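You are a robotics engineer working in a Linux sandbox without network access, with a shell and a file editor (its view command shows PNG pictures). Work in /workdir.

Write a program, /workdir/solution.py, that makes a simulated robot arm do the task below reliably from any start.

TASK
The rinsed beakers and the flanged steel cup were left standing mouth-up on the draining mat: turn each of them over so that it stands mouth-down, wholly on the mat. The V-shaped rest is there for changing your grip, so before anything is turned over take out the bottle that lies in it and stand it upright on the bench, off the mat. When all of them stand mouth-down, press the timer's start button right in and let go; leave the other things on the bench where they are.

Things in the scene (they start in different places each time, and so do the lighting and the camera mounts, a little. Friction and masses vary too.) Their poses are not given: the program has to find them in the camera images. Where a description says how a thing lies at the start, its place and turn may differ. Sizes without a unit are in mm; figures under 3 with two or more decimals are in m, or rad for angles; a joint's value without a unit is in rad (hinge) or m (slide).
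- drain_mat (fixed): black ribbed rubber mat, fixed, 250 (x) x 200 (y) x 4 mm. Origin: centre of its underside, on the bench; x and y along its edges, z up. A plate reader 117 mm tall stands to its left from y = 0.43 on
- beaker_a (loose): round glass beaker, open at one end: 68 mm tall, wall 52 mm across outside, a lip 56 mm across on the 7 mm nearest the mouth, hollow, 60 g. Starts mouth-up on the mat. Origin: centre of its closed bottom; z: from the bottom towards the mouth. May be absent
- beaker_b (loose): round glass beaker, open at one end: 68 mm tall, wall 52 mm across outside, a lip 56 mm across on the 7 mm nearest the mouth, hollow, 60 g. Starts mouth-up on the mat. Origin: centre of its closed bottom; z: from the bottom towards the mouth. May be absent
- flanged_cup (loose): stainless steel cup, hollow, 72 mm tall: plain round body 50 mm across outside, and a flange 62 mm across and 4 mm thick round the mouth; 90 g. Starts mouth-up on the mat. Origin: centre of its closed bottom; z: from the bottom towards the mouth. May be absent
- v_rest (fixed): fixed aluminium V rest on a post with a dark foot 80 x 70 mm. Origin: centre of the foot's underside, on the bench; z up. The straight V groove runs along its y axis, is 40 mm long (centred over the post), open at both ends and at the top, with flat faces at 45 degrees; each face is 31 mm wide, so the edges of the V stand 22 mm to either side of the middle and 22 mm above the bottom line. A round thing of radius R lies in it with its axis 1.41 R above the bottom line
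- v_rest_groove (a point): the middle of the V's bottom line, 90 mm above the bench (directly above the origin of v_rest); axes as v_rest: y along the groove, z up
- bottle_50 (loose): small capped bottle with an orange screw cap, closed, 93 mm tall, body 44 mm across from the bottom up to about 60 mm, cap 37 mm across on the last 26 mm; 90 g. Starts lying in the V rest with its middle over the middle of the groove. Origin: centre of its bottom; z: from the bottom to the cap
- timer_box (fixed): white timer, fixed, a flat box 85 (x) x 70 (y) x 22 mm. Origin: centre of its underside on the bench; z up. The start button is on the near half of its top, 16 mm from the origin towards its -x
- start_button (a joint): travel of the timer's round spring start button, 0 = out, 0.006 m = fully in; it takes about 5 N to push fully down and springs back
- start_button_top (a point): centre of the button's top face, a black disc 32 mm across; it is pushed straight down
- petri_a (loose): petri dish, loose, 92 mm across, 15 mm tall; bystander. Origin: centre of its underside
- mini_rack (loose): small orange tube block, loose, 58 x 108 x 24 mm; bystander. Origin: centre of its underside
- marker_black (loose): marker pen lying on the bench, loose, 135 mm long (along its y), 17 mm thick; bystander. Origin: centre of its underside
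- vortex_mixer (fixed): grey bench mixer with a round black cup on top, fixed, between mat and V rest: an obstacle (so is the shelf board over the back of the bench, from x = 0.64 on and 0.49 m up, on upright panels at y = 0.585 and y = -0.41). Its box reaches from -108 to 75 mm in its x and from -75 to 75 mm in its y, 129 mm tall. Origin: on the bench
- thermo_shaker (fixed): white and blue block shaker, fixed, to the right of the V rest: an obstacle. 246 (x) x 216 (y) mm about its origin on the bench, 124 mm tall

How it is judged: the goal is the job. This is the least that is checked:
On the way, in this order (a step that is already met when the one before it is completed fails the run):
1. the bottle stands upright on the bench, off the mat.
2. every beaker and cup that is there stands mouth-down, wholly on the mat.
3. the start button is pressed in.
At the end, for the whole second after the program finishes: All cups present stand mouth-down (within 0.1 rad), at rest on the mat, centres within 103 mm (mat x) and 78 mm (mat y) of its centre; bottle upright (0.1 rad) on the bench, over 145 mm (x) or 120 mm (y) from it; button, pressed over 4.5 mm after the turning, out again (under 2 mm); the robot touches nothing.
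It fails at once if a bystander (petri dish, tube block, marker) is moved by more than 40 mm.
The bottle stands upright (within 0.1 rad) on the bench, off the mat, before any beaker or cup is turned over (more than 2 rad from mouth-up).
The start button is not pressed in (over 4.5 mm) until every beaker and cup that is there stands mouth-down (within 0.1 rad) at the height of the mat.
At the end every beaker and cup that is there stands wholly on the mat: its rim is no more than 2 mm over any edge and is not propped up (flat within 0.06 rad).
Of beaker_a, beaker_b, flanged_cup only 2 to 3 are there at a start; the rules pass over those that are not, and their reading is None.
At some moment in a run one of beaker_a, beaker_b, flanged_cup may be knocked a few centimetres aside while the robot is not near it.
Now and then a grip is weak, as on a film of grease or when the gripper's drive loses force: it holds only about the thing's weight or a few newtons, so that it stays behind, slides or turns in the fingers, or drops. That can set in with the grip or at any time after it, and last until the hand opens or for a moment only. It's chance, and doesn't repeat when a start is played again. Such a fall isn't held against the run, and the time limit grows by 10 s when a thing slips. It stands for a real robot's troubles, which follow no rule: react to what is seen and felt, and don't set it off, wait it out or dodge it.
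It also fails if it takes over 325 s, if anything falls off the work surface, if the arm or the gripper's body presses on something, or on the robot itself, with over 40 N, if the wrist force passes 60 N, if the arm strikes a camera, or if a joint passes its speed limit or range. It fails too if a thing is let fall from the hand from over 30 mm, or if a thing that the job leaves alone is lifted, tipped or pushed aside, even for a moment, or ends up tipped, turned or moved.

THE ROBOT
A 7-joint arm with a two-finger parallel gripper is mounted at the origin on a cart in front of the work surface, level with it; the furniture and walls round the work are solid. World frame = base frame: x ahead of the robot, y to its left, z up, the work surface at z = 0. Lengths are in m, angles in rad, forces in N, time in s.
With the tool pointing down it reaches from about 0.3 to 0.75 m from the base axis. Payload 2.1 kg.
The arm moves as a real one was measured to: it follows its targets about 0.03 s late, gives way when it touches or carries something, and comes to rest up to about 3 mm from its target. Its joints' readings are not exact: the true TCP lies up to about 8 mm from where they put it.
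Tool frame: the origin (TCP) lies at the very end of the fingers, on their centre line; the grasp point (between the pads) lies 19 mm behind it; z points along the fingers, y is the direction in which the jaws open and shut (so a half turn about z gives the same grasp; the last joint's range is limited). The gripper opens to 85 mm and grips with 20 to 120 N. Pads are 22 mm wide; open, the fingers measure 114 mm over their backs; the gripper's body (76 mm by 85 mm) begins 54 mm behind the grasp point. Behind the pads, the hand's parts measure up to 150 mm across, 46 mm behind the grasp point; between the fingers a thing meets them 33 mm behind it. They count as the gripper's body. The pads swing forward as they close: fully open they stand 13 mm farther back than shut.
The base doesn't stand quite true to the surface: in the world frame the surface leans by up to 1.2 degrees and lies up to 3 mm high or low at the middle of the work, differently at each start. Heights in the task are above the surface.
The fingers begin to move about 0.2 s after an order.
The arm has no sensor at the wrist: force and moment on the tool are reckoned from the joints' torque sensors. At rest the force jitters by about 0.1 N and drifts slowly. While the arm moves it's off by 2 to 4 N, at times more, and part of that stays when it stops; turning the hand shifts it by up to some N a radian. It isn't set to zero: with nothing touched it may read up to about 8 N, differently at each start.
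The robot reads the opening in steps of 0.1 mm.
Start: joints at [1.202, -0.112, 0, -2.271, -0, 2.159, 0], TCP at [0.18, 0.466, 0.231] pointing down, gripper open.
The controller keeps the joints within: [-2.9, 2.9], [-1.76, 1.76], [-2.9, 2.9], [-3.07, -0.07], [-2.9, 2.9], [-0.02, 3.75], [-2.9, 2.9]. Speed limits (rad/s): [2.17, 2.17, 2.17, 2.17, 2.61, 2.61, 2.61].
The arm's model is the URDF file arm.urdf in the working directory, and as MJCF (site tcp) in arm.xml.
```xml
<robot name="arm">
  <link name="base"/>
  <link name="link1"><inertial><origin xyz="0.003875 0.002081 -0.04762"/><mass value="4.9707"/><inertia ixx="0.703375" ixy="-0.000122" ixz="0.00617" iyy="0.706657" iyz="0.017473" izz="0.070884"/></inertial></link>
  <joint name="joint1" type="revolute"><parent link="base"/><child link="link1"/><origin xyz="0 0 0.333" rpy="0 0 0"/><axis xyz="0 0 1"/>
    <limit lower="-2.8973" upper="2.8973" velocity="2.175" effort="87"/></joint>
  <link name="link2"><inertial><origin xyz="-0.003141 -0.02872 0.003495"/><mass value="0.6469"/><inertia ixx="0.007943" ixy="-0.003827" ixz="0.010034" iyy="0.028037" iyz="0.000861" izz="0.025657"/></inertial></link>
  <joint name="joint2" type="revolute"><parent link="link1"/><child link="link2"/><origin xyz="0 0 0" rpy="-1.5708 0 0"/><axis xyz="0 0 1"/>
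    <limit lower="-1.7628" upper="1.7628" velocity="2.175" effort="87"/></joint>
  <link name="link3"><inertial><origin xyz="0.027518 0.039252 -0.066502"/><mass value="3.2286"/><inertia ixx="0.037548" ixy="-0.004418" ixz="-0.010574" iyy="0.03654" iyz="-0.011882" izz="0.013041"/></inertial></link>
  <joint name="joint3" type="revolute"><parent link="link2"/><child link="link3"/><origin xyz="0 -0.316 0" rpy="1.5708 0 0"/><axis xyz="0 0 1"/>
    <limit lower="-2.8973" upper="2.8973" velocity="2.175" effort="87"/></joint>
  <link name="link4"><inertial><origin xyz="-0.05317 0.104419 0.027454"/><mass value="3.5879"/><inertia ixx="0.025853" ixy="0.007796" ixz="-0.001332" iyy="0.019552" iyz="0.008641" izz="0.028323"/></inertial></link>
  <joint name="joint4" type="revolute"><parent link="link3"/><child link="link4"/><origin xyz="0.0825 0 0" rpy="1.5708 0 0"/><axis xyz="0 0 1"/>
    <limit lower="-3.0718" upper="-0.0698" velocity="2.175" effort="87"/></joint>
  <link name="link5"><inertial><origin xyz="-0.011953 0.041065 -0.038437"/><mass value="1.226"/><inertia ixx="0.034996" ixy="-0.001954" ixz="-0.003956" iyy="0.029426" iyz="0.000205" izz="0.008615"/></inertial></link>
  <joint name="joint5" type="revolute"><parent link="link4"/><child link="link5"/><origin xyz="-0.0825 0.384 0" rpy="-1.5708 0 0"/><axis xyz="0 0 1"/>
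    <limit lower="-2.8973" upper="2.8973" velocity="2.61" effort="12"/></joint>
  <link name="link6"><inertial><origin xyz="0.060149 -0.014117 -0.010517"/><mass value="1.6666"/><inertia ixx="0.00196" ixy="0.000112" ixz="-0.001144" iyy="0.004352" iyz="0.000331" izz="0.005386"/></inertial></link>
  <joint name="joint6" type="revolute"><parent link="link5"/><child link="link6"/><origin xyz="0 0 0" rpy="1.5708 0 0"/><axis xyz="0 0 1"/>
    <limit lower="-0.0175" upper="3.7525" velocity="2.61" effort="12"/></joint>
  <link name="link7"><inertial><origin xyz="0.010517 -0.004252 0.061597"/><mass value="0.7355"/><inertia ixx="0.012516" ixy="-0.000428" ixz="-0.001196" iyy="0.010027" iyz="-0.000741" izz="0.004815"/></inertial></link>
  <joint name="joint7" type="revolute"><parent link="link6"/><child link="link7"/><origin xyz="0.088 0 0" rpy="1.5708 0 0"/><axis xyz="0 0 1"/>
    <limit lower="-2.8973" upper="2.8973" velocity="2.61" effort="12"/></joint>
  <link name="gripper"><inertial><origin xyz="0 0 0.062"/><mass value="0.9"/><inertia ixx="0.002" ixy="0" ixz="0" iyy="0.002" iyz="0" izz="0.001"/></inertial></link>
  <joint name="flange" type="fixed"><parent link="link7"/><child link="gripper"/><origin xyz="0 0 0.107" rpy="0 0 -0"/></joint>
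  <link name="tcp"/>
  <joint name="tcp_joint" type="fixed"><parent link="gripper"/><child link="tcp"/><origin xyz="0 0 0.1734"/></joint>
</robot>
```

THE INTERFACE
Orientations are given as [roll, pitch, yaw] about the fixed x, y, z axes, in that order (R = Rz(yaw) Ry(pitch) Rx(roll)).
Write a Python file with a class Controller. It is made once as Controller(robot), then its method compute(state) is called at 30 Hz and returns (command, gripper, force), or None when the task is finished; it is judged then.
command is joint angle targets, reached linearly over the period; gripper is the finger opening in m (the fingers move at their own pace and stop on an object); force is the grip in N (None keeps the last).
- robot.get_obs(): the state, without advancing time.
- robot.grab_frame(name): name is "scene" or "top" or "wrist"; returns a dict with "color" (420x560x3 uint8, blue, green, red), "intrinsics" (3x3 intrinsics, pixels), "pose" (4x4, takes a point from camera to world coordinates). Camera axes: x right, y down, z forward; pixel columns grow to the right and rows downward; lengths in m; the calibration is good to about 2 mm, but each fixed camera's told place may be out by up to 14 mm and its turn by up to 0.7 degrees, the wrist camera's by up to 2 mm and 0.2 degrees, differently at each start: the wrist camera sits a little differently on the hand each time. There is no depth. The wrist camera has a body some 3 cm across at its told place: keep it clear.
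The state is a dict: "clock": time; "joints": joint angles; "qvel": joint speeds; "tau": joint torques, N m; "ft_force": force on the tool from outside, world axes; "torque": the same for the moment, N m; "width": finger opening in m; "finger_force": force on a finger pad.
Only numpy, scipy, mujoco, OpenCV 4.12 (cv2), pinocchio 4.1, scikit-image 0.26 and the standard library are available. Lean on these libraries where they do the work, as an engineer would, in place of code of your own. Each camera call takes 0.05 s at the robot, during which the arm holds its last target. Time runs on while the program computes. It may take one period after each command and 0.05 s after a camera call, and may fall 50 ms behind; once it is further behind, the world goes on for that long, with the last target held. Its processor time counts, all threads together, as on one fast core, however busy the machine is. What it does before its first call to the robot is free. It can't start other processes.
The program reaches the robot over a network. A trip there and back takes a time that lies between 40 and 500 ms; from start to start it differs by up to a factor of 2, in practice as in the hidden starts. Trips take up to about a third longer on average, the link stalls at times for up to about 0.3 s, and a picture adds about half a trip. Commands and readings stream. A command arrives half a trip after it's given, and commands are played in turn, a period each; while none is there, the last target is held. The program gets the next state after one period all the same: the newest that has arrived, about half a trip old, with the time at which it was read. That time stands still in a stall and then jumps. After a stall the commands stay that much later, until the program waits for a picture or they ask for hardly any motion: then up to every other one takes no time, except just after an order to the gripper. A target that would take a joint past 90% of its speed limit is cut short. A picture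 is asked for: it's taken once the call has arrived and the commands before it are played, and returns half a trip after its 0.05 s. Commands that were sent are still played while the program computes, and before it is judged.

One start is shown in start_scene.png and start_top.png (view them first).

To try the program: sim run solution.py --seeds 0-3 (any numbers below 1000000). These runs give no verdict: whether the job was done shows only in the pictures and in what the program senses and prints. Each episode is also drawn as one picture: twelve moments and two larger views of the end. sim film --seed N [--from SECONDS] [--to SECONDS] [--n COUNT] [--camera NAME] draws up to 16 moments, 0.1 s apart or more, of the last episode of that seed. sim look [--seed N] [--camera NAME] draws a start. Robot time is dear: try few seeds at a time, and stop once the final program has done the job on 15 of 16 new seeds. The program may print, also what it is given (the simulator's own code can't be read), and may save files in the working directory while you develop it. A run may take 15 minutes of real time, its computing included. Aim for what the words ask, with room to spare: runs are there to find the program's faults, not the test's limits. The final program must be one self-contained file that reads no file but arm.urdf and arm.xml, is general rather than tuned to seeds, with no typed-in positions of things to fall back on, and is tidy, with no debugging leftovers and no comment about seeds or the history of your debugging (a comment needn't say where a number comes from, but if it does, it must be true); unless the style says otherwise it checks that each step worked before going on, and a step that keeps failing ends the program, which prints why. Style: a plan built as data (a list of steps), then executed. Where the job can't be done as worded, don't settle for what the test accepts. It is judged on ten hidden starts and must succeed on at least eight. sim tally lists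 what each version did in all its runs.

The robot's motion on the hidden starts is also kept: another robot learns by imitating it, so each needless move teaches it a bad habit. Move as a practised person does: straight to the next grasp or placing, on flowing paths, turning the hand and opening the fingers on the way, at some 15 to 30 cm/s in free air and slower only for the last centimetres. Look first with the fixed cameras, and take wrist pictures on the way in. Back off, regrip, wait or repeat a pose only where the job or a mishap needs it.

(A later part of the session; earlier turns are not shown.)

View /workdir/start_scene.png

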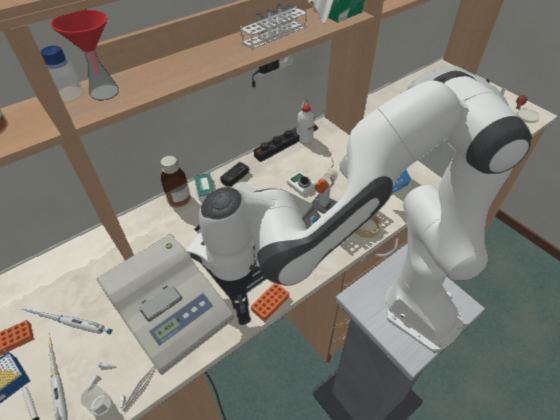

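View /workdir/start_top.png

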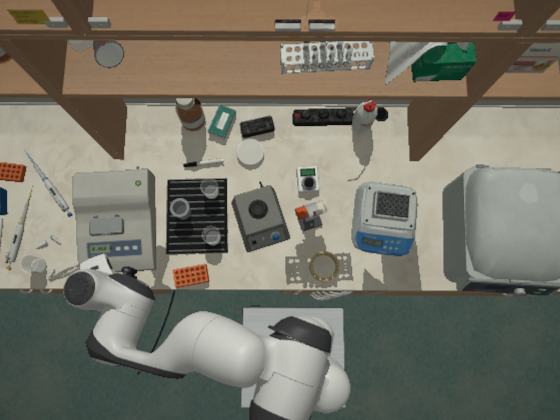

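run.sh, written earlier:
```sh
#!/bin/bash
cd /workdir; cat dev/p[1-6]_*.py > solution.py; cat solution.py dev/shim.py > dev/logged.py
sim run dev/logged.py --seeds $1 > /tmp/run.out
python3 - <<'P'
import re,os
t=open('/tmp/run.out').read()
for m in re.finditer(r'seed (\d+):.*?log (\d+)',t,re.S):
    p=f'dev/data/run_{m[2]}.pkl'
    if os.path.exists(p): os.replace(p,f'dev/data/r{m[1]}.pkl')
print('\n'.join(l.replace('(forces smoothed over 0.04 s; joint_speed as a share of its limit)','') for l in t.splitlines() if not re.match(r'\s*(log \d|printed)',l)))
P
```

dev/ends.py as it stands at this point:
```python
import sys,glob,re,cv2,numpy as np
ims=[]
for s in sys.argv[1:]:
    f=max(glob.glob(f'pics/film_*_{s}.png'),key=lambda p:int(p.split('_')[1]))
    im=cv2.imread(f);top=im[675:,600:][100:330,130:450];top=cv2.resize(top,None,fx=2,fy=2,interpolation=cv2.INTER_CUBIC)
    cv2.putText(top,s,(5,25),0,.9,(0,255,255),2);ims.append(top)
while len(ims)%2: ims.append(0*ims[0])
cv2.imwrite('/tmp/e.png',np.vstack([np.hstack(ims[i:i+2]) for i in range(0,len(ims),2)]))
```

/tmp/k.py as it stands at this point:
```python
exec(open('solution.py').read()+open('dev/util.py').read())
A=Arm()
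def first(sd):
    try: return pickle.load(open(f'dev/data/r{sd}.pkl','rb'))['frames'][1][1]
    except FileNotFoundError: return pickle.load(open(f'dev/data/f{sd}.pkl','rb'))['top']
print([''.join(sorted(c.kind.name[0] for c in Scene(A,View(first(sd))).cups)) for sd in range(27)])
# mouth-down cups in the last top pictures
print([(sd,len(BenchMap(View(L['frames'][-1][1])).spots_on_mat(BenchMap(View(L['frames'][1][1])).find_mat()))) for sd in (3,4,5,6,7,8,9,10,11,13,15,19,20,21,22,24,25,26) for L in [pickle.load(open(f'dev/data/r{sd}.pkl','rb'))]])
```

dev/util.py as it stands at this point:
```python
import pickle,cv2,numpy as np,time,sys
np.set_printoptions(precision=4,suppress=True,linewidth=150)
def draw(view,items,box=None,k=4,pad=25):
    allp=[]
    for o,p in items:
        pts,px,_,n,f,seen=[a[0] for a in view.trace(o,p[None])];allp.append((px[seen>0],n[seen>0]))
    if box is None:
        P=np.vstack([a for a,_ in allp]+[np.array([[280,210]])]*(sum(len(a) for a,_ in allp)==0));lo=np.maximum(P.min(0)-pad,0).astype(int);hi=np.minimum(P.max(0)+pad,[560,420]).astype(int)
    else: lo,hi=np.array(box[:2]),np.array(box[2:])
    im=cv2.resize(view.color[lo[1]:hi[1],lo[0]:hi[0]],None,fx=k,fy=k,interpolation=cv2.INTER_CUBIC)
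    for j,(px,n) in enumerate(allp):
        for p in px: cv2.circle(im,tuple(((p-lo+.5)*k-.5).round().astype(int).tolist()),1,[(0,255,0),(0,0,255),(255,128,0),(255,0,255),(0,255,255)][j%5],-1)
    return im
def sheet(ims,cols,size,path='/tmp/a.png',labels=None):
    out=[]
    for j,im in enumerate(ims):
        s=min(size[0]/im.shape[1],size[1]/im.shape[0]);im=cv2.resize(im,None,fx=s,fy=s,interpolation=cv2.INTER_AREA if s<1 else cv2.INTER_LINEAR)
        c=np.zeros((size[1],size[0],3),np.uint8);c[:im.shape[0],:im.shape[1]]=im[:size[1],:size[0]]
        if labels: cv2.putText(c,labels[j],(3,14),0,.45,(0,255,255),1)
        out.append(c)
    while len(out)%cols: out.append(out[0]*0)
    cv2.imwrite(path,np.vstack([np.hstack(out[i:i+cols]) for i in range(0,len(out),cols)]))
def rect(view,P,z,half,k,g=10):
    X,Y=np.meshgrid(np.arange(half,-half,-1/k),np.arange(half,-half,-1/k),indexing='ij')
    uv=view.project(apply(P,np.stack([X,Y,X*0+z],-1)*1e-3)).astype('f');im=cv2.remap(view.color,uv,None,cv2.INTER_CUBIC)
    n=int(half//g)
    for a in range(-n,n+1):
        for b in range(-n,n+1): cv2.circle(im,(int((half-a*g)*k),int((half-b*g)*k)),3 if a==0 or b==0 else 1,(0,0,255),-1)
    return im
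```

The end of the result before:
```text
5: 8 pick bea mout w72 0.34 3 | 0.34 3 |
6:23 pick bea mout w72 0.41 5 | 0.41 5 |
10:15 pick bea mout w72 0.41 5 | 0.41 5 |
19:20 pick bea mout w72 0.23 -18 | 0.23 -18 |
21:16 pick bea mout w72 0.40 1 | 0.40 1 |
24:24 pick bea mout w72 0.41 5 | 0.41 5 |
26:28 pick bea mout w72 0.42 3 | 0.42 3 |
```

```bash
cd /workdir && cat > dev/val.sh <<'S'
#!/bin/bash
cd /workdir; md5sum solution.py
sim run solution.py --seeds $1 | grep -v -e printed -e drawn | sed 's/(forces smoothed.*limit)//' | tee /tmp/val.out | tee -a dev/val.log
python3 - <<'P'
import re,subprocess,cv2,numpy as np
rows=[]
for sd,T in re.findall(r'seed (\d+): \w+ \(([\d.]+) s',open('/tmp/val.out').read()):
    def film(a,b):
        o=subprocess.run(f'sim film --seed {sd} --from {a} --to {b} --n 2 --camera top',shell=True,capture_output=True,text=True).stdout
        im=cv2.imread(re.search(r'(/\S+png)',o)[1]);return im[:,:600],im[:,600:]
    a,b=film(0,float(T)-7.0)
    import glob
    f=max(glob.glob(f'pics/film_*_{sd}.png'),key=lambda p:int(p.split('_')[1]));c=cv2.imread(f)[675:,600:]
    r=np.hstack([cv2.resize(x[100:330,130:450],None,fx=1.7,fy=1.7,interpolation=cv2.INTER_CUBIC) for x in (a,b,c)]);cv2.putText(r,sd,(5,25),0,.9,(0,255,255),2);rows.append(r)
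cv2.imwrite('/tmp/e.png',np.vstack(rows))
P
S
chmod +x dev/val.sh; dev/val.sh 200-203
```

View /tmp/e.png

```text
f3b78d75ceeb9375dd425e80cef7ef11  solution.py
seed 200: ran (51.03 s, 1.86 s of it while the program computed)
  peaks : {'wrist_N': 14.13, 'joint_speed': 0.65}
    Done: the bottle is upright, the cups are mouth-down on the mat and the button was pressed.
seed 201: ran (72.43 s, 3.28 s of it while the program computed)
  peaks : {'wrist_N': 26.4, 'joint_speed': 0.67}
    put beaker (into the V rest): the grip was felt to give
    put beaker (into the V rest): it had to be put back on the mat instead
    A beaker is no longer where it stood.
    put beaker (mouth-down on the mat): the grip was felt to give
    Done: the bottle is upright, the cups are mouth-down on the mat and the button was pressed.
seed 202: ran (66.43 s, 2.23 s of it while the program computed)
  peaks : {'wrist_N': 10.62, 'joint_speed': 0.68}
    A beaker is no longer where it stood.
    put beaker (mouth-down on the mat): the grip was felt to give
    Done: the bottle is upright, the cups are mouth-down on the mat and the button was pressed.
seed 203: ran (75.53 s, 3.03 s of it while the program computed)
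  peaks : {'wrist_N': 13.47, 'joint_speed': 0.64}
    put beaker (into the V rest): the grip was felt to give
    put beaker (into the V rest): it had to be put back on the mat instead
    put beaker (into the V rest): it has moved in the fingers
    A steel cup is no longer where it stood.
    Done: the bottle is upright, the cups are mouth-down on the mat and the button was pressed.
4 run
```

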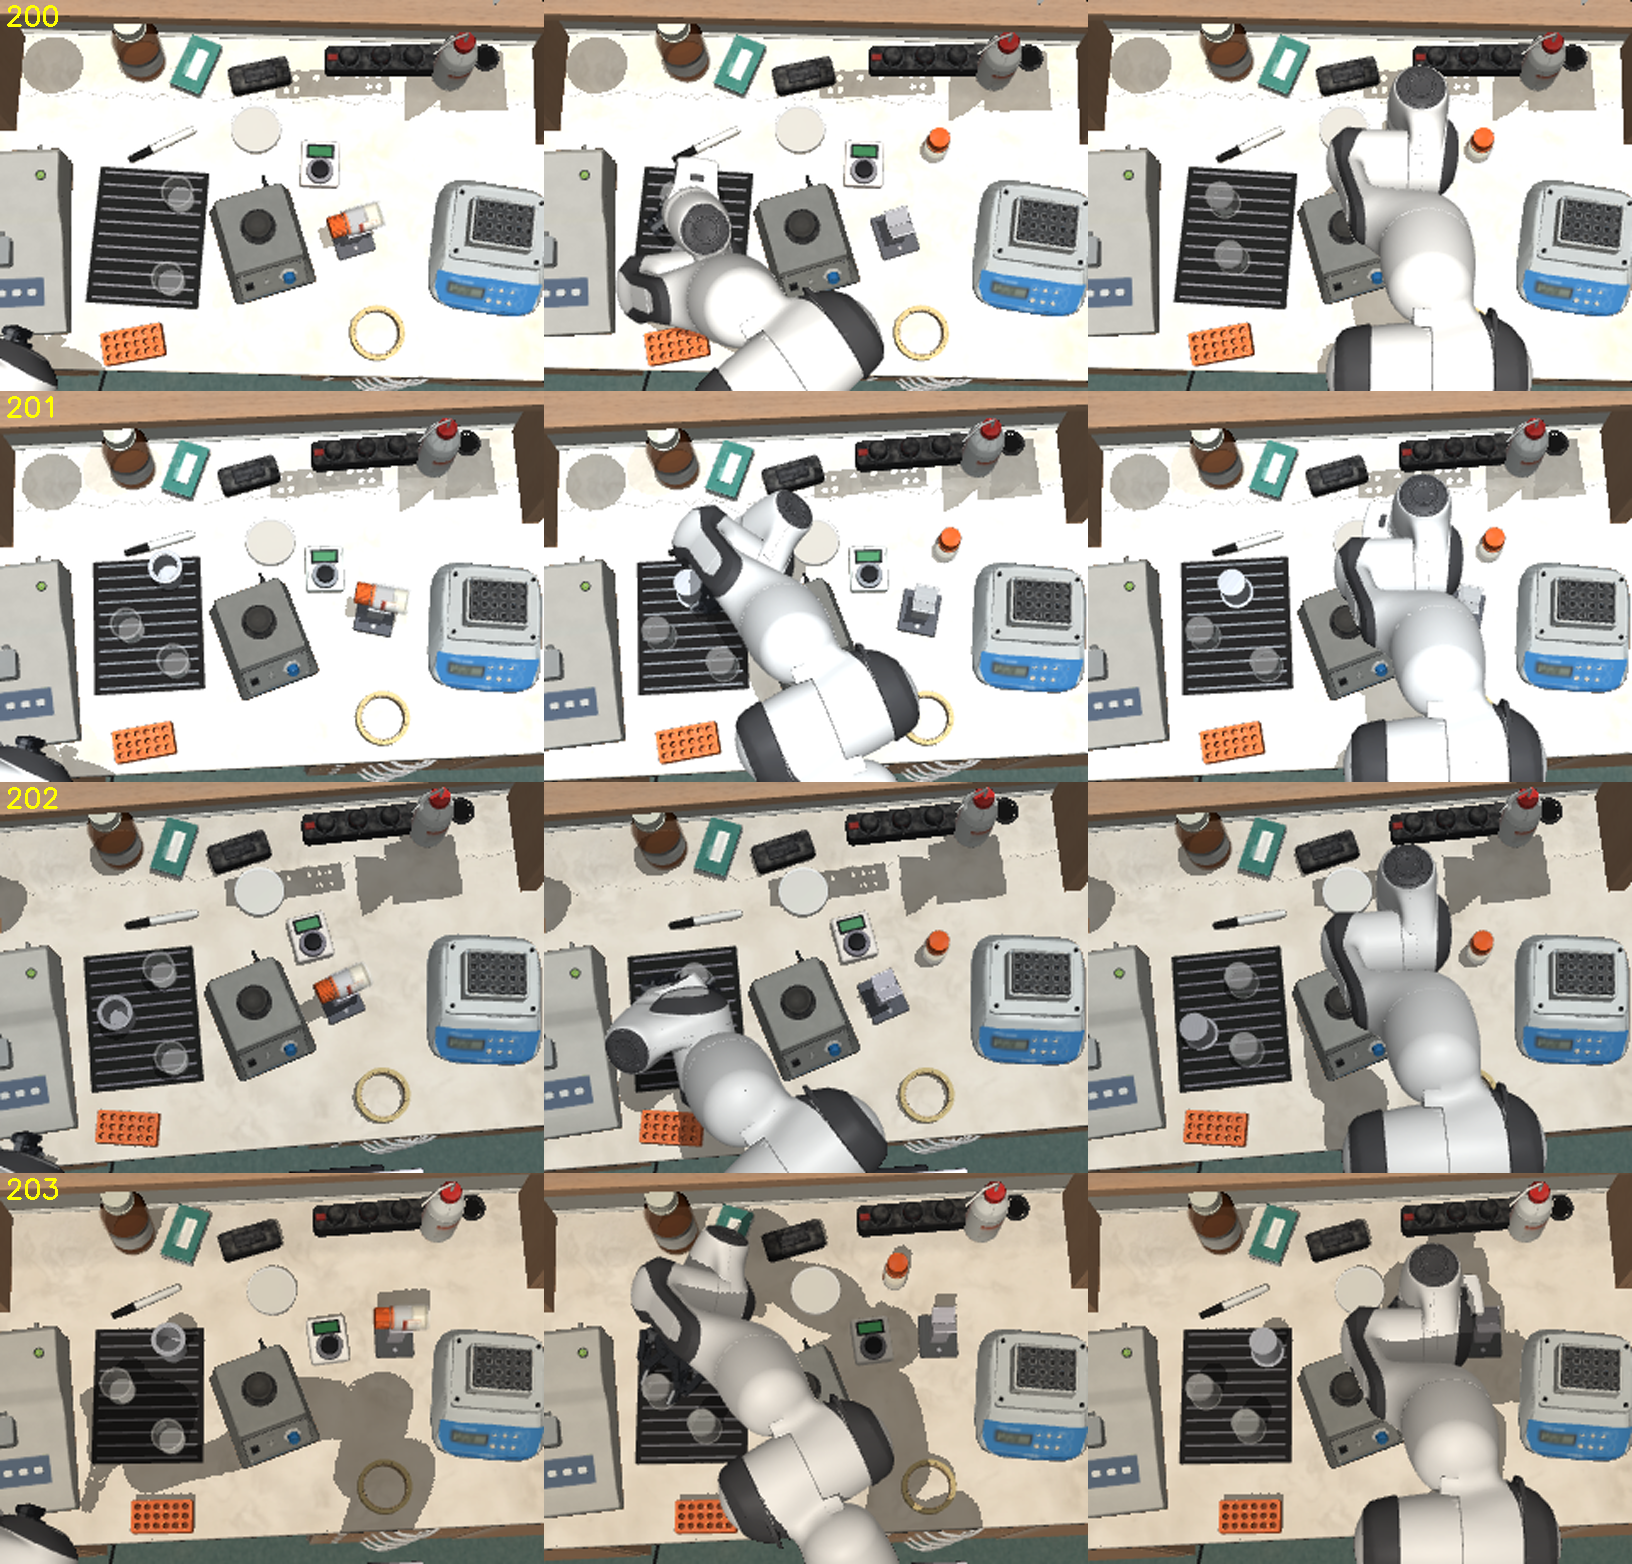

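```bash
cd /workdir && dev/val.sh 204-207
```

View /tmp/e.png

```text
f3b78d75ceeb9375dd425e80cef7ef11  solution.py
seed 204: ran (57.54 s, 2.23 s of it while the program computed)
  peaks : {'wrist_N': 14.79, 'joint_speed': 0.64}
    A beaker is no longer where it stood.
    Done: the bottle is upright, the cups are mouth-down on the mat and the button was pressed.
seed 205: ran (73.09 s, 2.92 s of it while the program computed)
  peaks : {'wrist_N': 10.44, 'joint_speed': 0.67}
    A beaker is no longer where it stood.
    Done: the bottle is upright, the cups are mouth-down on the mat and the button was pressed.
seed 206: ran (48.27 s, 1.91 s of it while the program computed)
  peaks : {'wrist_N': 10.12, 'joint_speed': 0.64}
    Done: the bottle is upright, the cups are mouth-down on the mat and the button was pressed.
seed 207: ran (56.64 s, 2.2 s of it while the program computed)
  peaks : {'wrist_N': 18.82, 'joint_speed': 0.72}
    put bottle (upright on the bench): the grip was felt to give
    put bottle (upright on the bench): it had to be put into the V rest instead
    A steel cup is no longer where it stood.
    Done: the bottle is upright, the cups are mouth-down on the mat and the button was pressed.
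4 run
```

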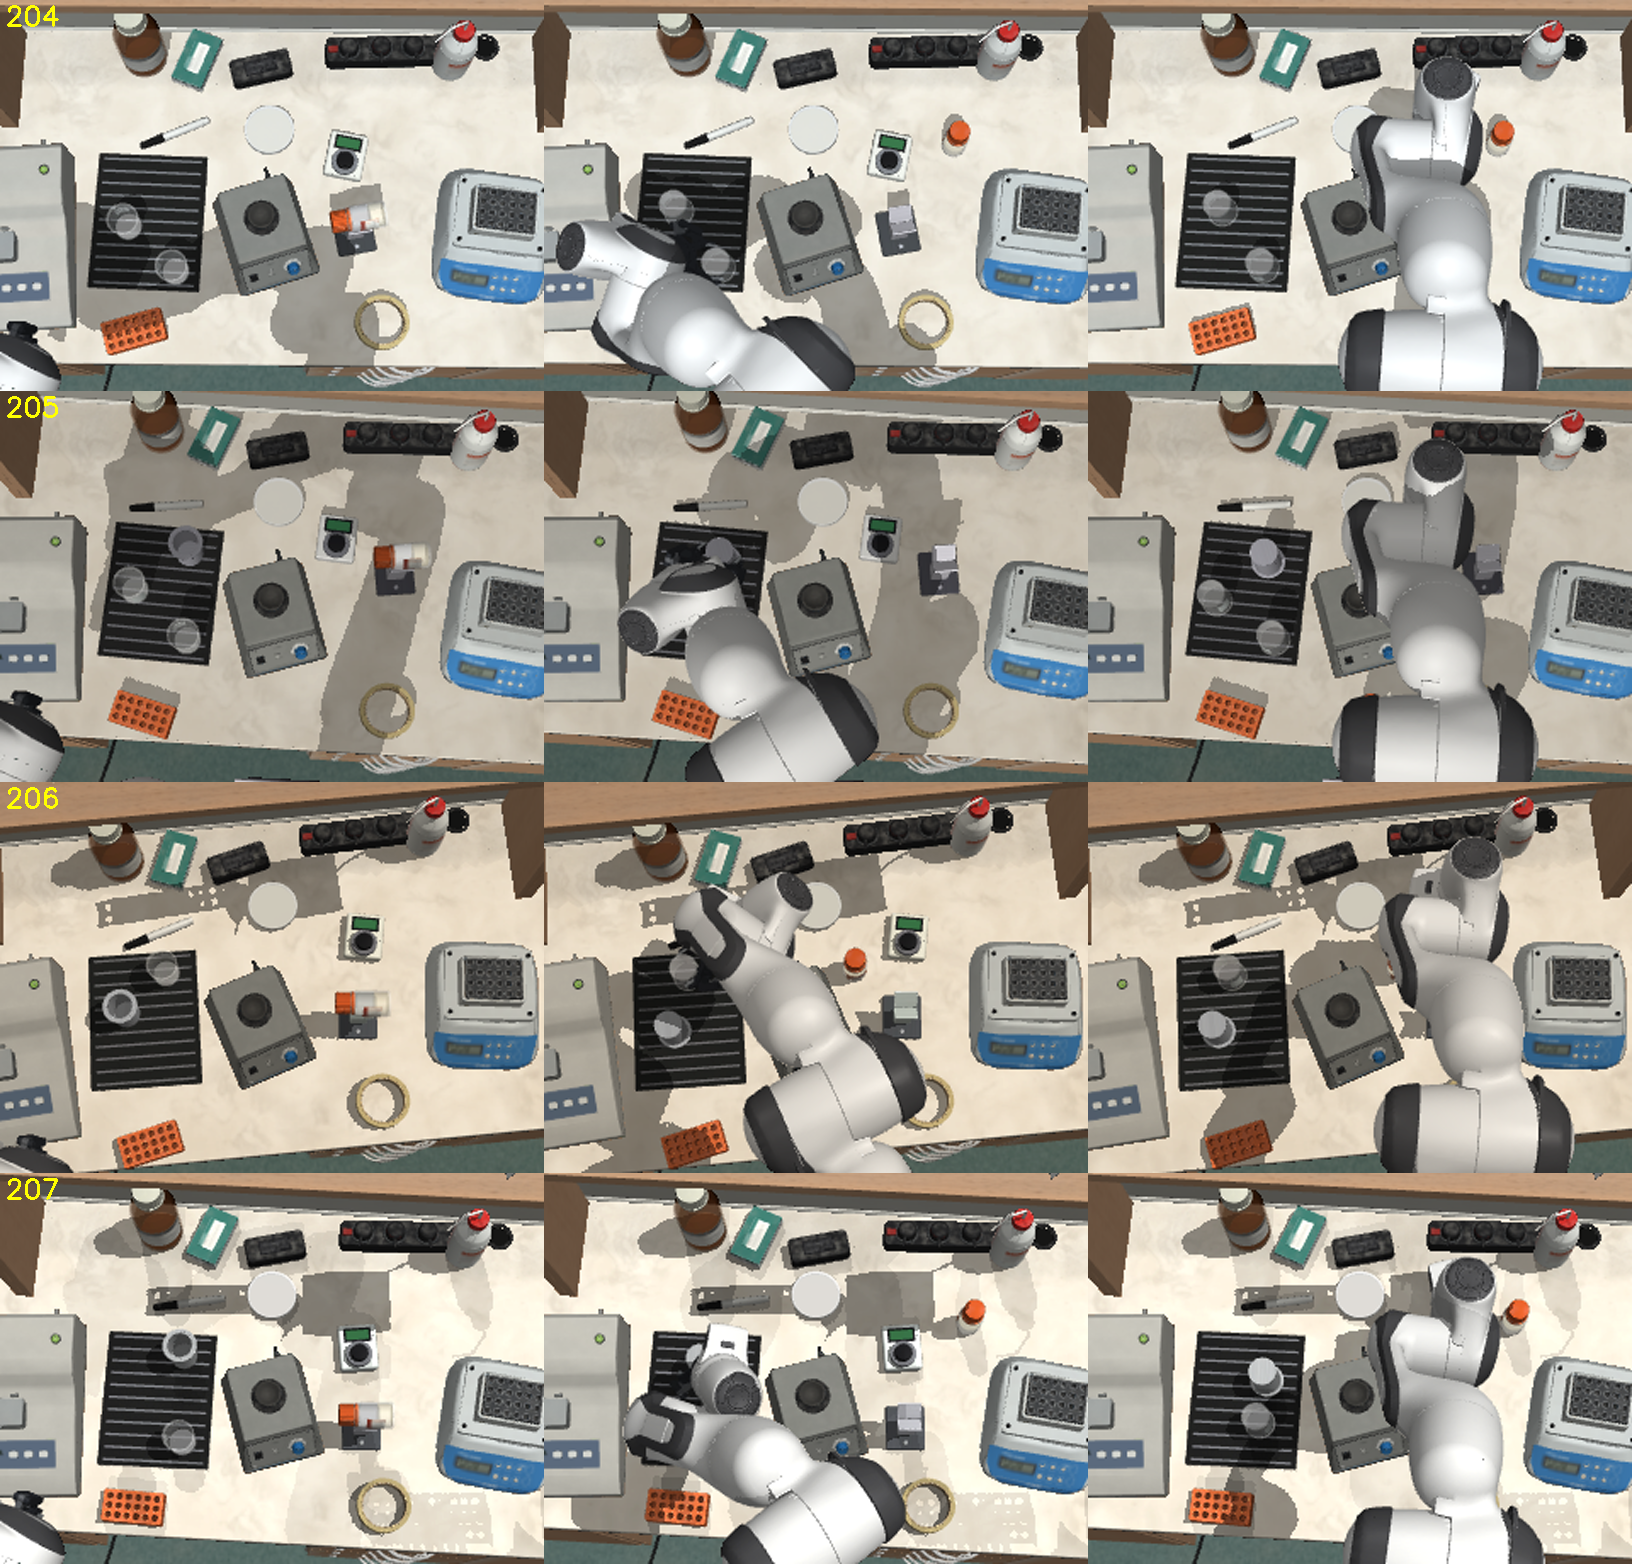

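```bash
cd /workdir && f=$(sim film --seed 205 --from 66 --to 73 --n 2 --camera scene | grep -o '/.*png'); cp $f /tmp/b.png; dev/val.sh 208-211
```

View /tmp/b.png

View /tmp/e.png

```text
f3b78d75ceeb9375dd425e80cef7ef11  solution.py
seed 208: ran (68.51 s, 3.25 s of it while the program computed)
  peaks : {'wrist_N': 17.57, 'joint_speed': 0.63}
    put bottle (upright on the bench): the grip was felt to give
    A beaker is no longer where it stood.
    put beaker (mouth-down on the mat): the grip was felt to give
    Done: the bottle is upright, the cups are mouth-down on the mat and the button was pressed.
seed 209: ran (71.62 s, 2.83 s of it while the program computed)
  peaks : {'wrist_N': 10.91, 'joint_speed': 0.71}
    put steel cup (into the V rest): the grip was felt to give
    put steel cup (into the V rest): it had to be put back on the mat instead
    put steel cup (into the V rest): the grip was felt to give
    Done: the bottle is upright, the cups are mouth-down on the mat and the button was pressed.
seed 210: ran (64.62 s, 2.34 s of it while the program computed)
  peaks : {'wrist_N': 13.1, 'joint_speed': 0.65}
    put bottle (upright on the bench): the grip was felt to give
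    A beaker is no longer where it stood.
    Done: the bottle is upright, the cups are mouth-down on the mat and the button was pressed.
seed 211: ran (66.78 s, 2.17 s of it while the program computed)
  peaks : {'wrist_N': 15.16, 'joint_speed': 0.68}
    A steel cup is no longer where it stood.
    Done: the bottle is upright, the cups are mouth-down on the mat and the button was pressed.
4 run
```

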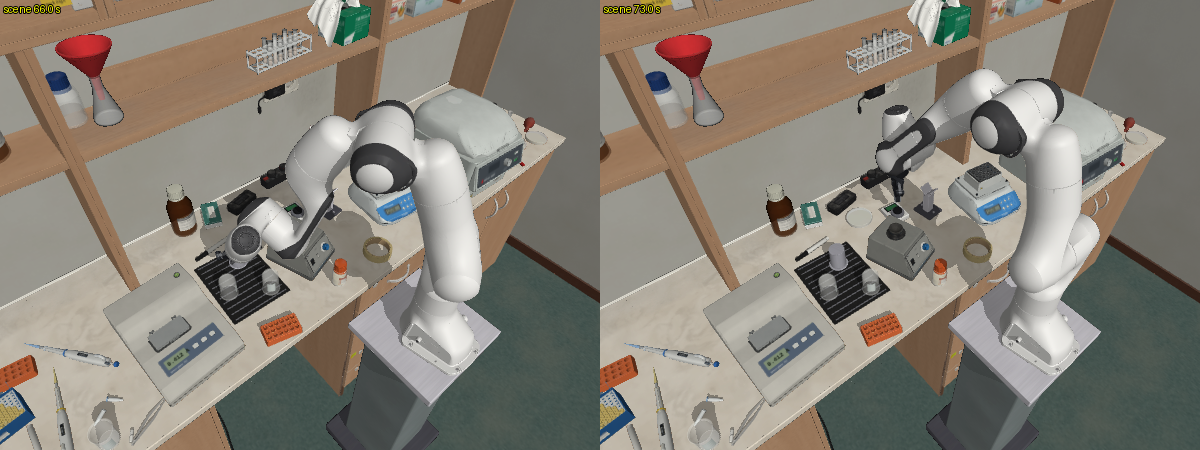

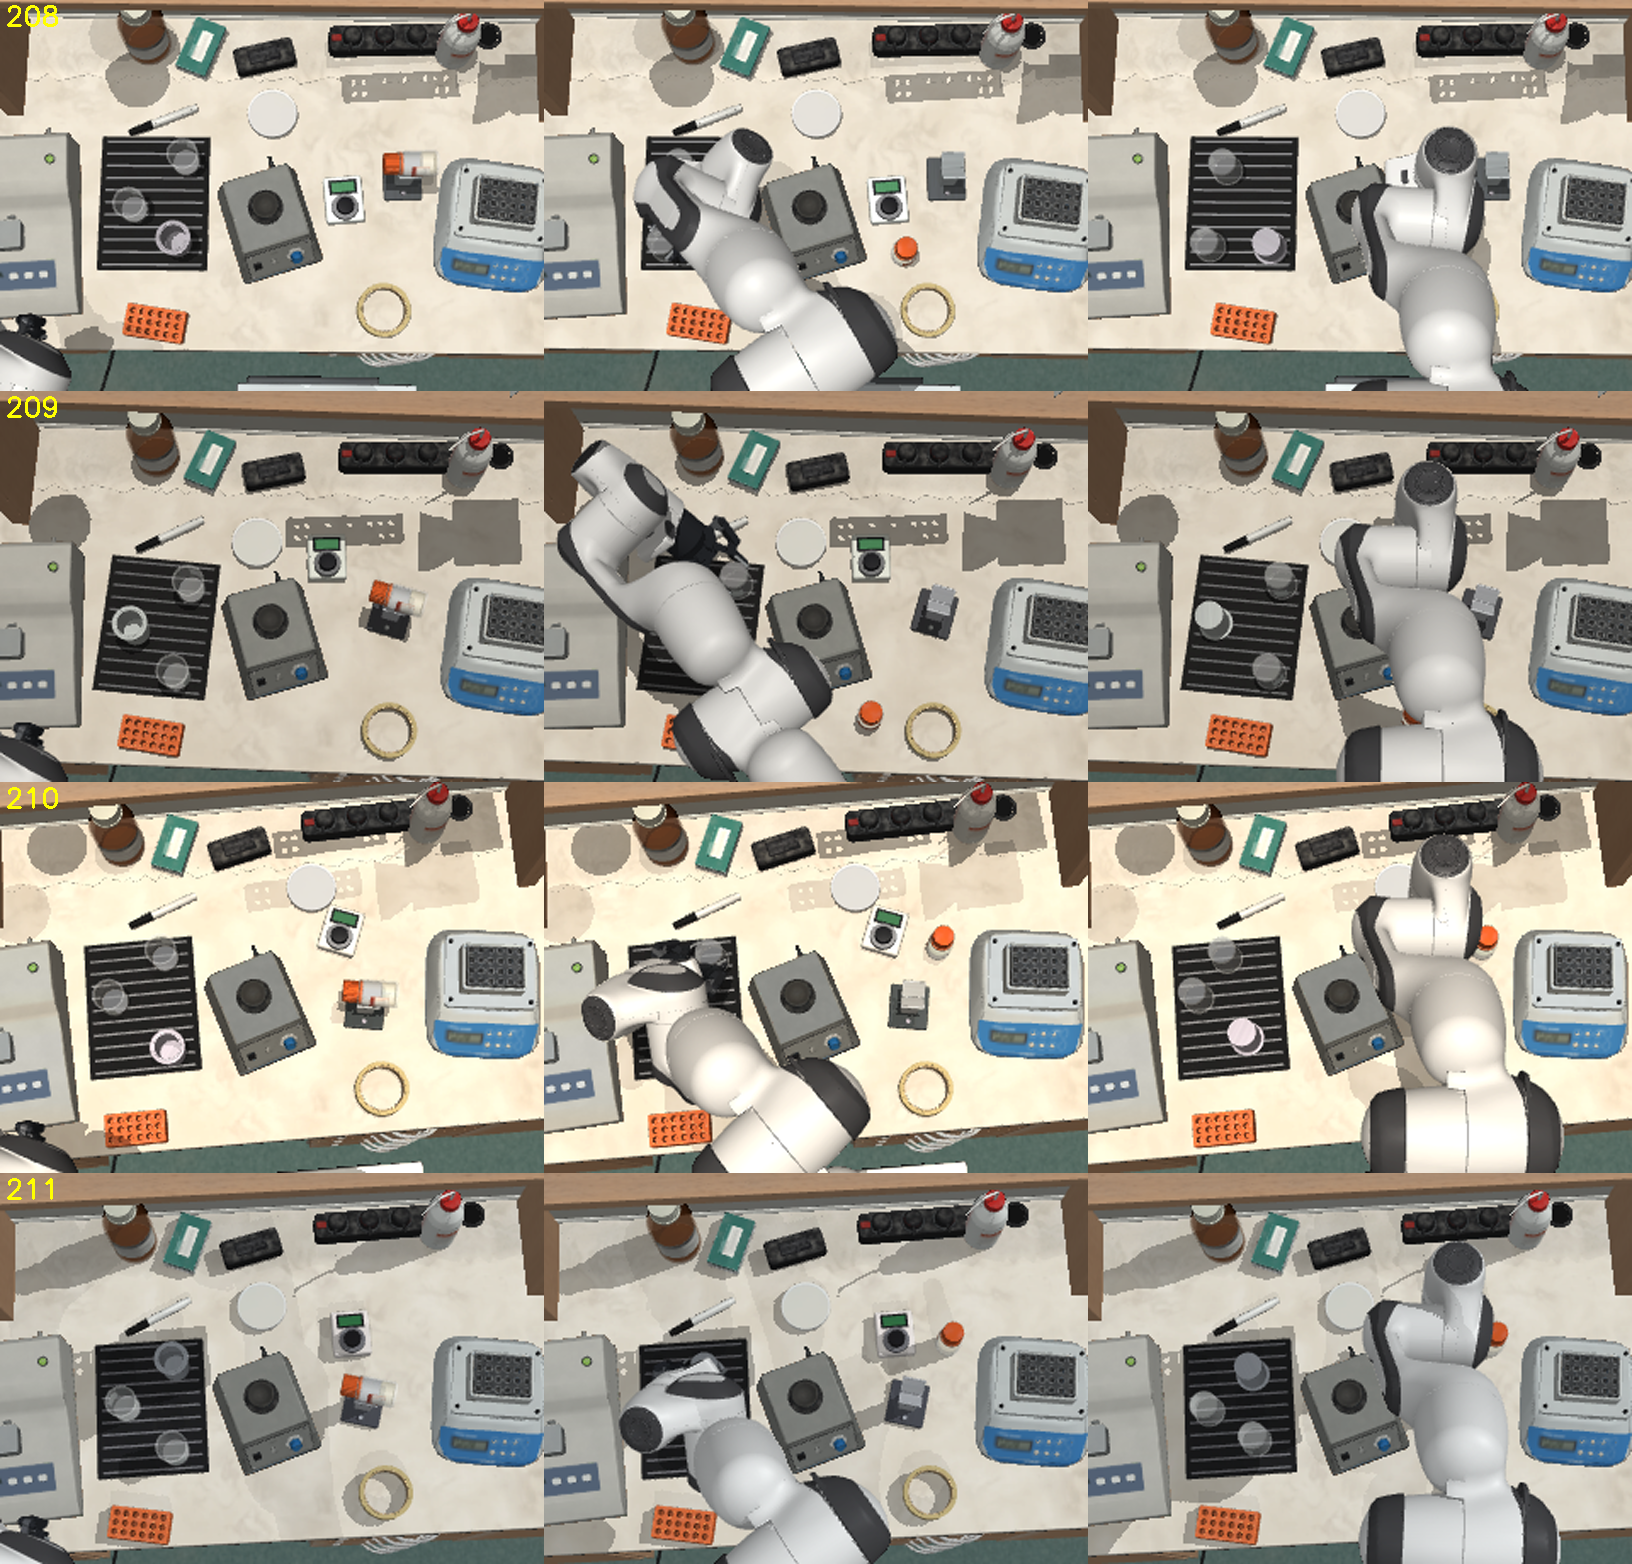

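```bash
cd /workdir && dev/val.sh 212-215
```

View /tmp/e.png

```text
f3b78d75ceeb9375dd425e80cef7ef11  solution.py
seed 212: ran (55.21 s, 1.93 s of it while the program computed)
  peaks : {'wrist_N': 12.26, 'joint_speed': 0.63}
    put beaker (into the V rest): the grip was felt to give
    put beaker (into the V rest): it had to be put back on the mat instead
    Done: the bottle is upright, the cups are mouth-down on the mat and the button was pressed.
seed 213: ran (66.53 s, 2.62 s of it while the program computed)
  peaks : {'wrist_N': 14.26, 'joint_speed': 0.66}
    Done: the bottle is upright, the cups are mouth-down on the mat and the button was pressed.
seed 214: ran (67.06 s, 2.95 s of it while the program computed)
  peaks : {'wrist_N': 10.64, 'joint_speed': 0.64}
    A steel cup is no longer where it stood.
    Done: the bottle is upright, the cups are mouth-down on the mat and the button was pressed.
seed 215: ran (1.56 s)
  peaks : {'wrist_N': 0.04, 'joint_speed': 0.0}
    Stopped: the timer is not to be seen
4 run
Traceback (most recent call last):
  File "<stdin>", line 9, in <module>
ValueError: max() iterable argument is empty
```

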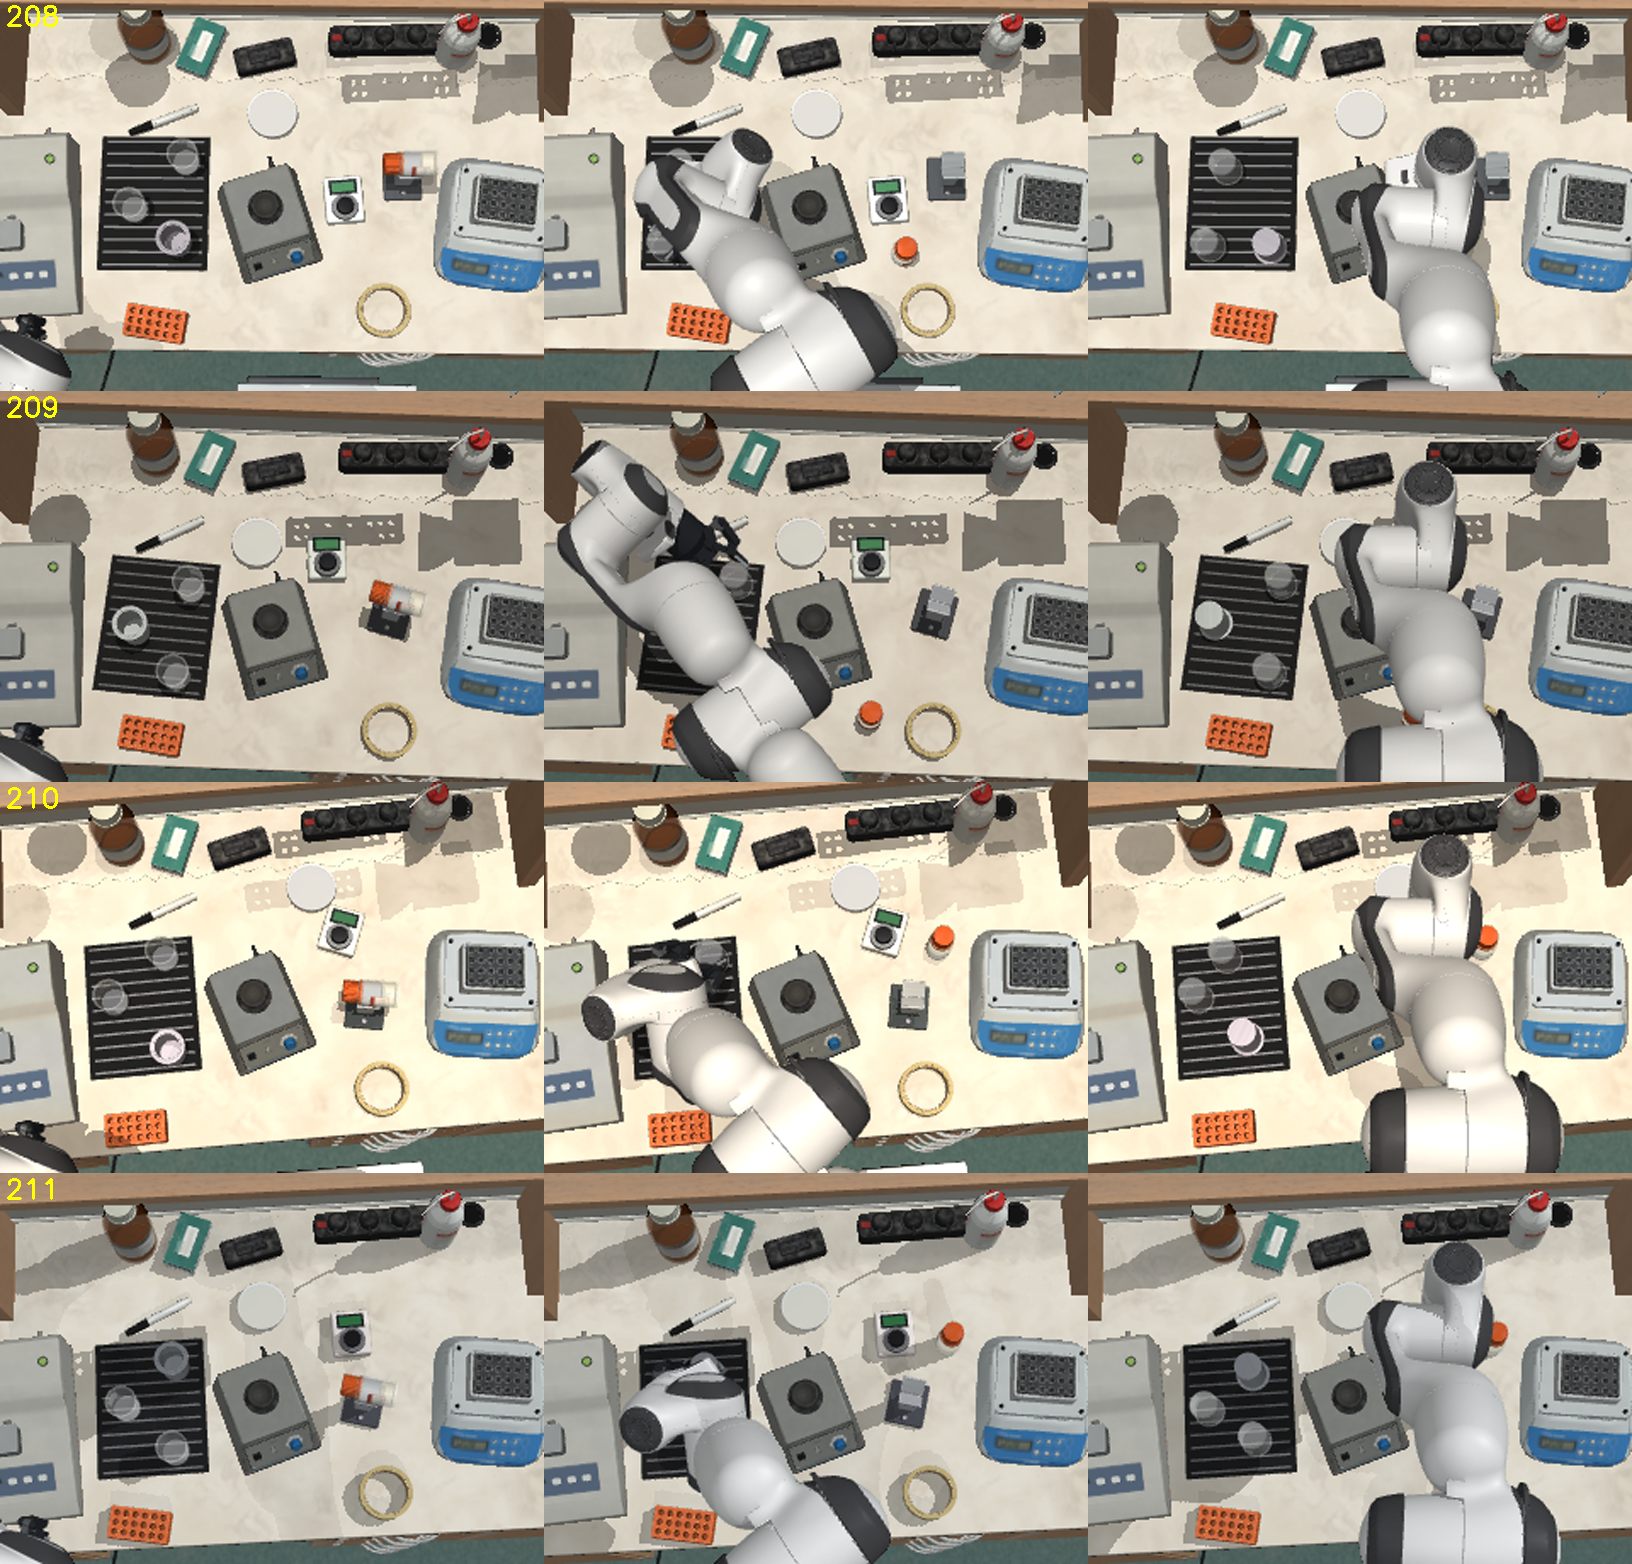

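```bash
cd /workdir && head -n -4 /tmp/val.out > /tmp/v && mv /tmp/v /tmp/val.out && sed -n '/^import re/,/^cv2.imwrite/p' dev/val.sh | python3 - ; dev/run.sh 215; cat > /tmp/q.py <<'P'
exec(open('solution.py').read()+open('dev/util.py').read())
f=pickle.load(open('dev/data/r215.pkl','rb'))['frames'][1][1];B=BenchMap(View(f))
m=(B.hue>=45)&(B.hue<=85)&(B.saturation>30)&(B.grey>25);n,l,st,c=cv2.connectedComponentsWithStats(m.astype('u1'))
for i in range(1,n):
    if 30<st[i,4]<600: k=l==i;print(st[i,4]*6.25,B.points[k].mean(0),np.percentile(B.hue[k],[10,50,90]),np.percentile(B.saturation[k],[10,50,90]),np.median(B.grey[k]),B.reachable[k].mean())
print(B.bench_color);cv2.imwrite('/tmp/a.png',cv2.resize(f['color'],None,fx=2,fy=2))
P
python3 /tmp/q.py
```

View /tmp/e.png

View /tmp/a.png

```text
seed 215: ran (1.67 s, 0.12 s of it while the program computed)
  peaks : {'wrist_N': 0.04, 'joint_speed': 0.0}
    0.0 Stopped: the timer is not to be seen
    touch
1 run
1087.5 [ 0.6007 -0.0015  0.    ] [60. 64. 65.] [42. 72. 77.] 122.5 1.0
[153. 173. 182.]
```

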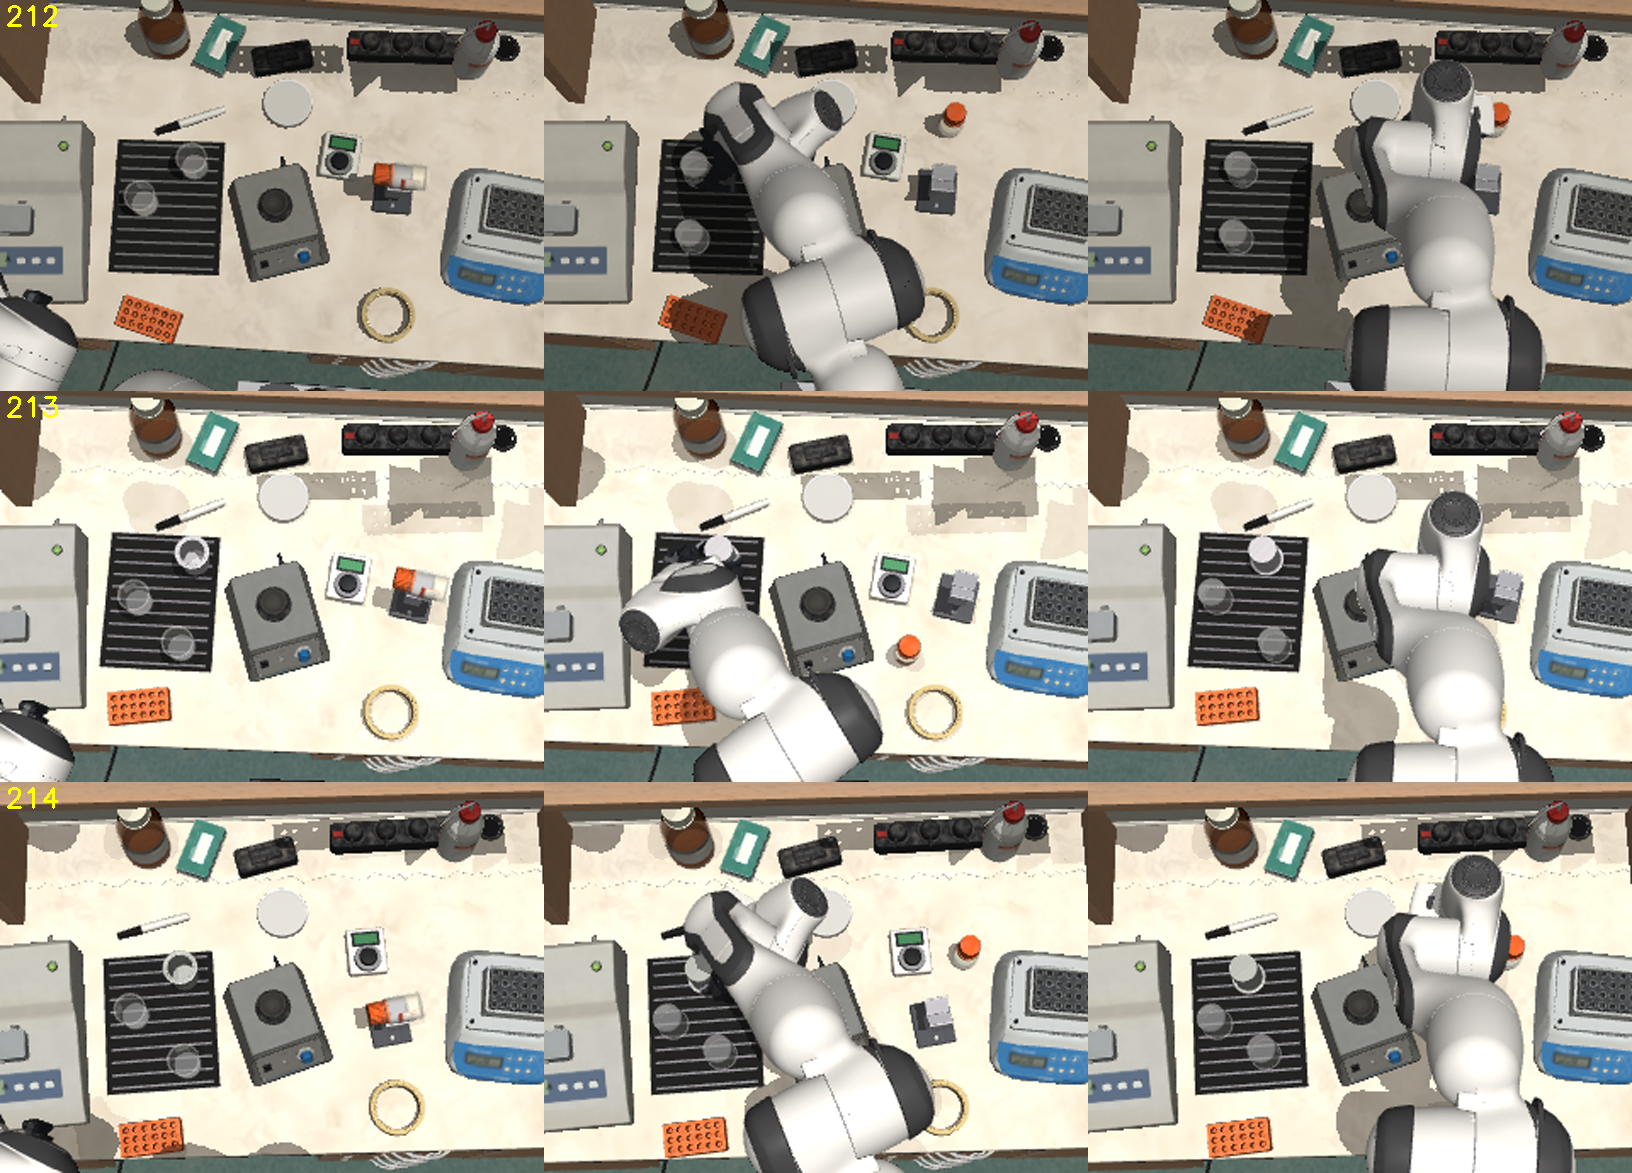

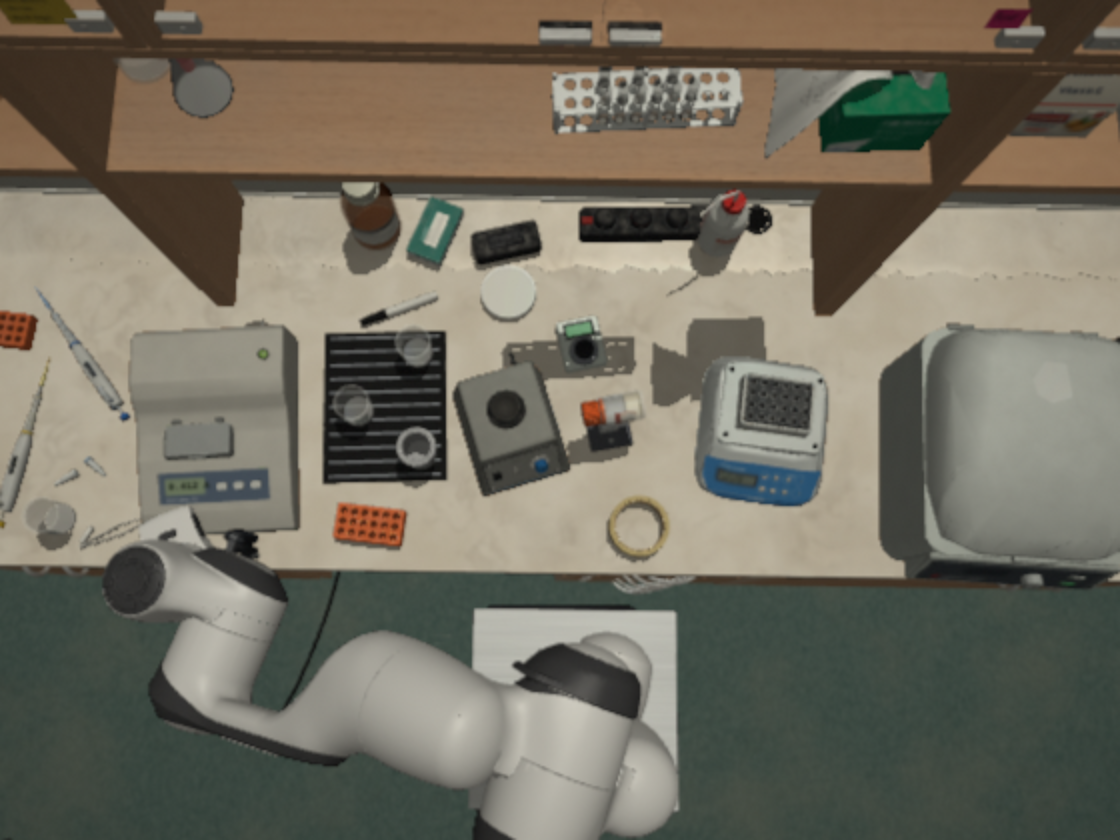

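```bash
cd /workdir && time sim look --seed 215 --camera top; python3 - <<'P'
import cv2,glob,os,pickle,numpy as np
f=max(glob.glob('/workdir/pics/*.png'),key=os.path.getmtime);a=cv2.imread(f);fr=pickle.load(open('/workdir/dev/data/r215.pkl','rb'))['frames'][1][1];b=fr['color'];print(f,a.shape)
a=cv2.resize(a,(560,420),interpolation=cv2.INTER_AREA);print(a[150:280,150:400].mean((0,1)),b[150:280,150:400].mean((0,1)),np.abs(a.astype(int)-b)[150:280,150:400].mean())
P
```

```text
picture: /workdir/pics/look_11.png
/workdir/pics/look_11.png (420, 560, 3)
[114.58255385 128.1756     134.13926154] [114.58372308 128.17830769 134.14461538] 0.42746666666666666

real	0m1.565s
user	0m0.036s
sys	0m0.020s
```

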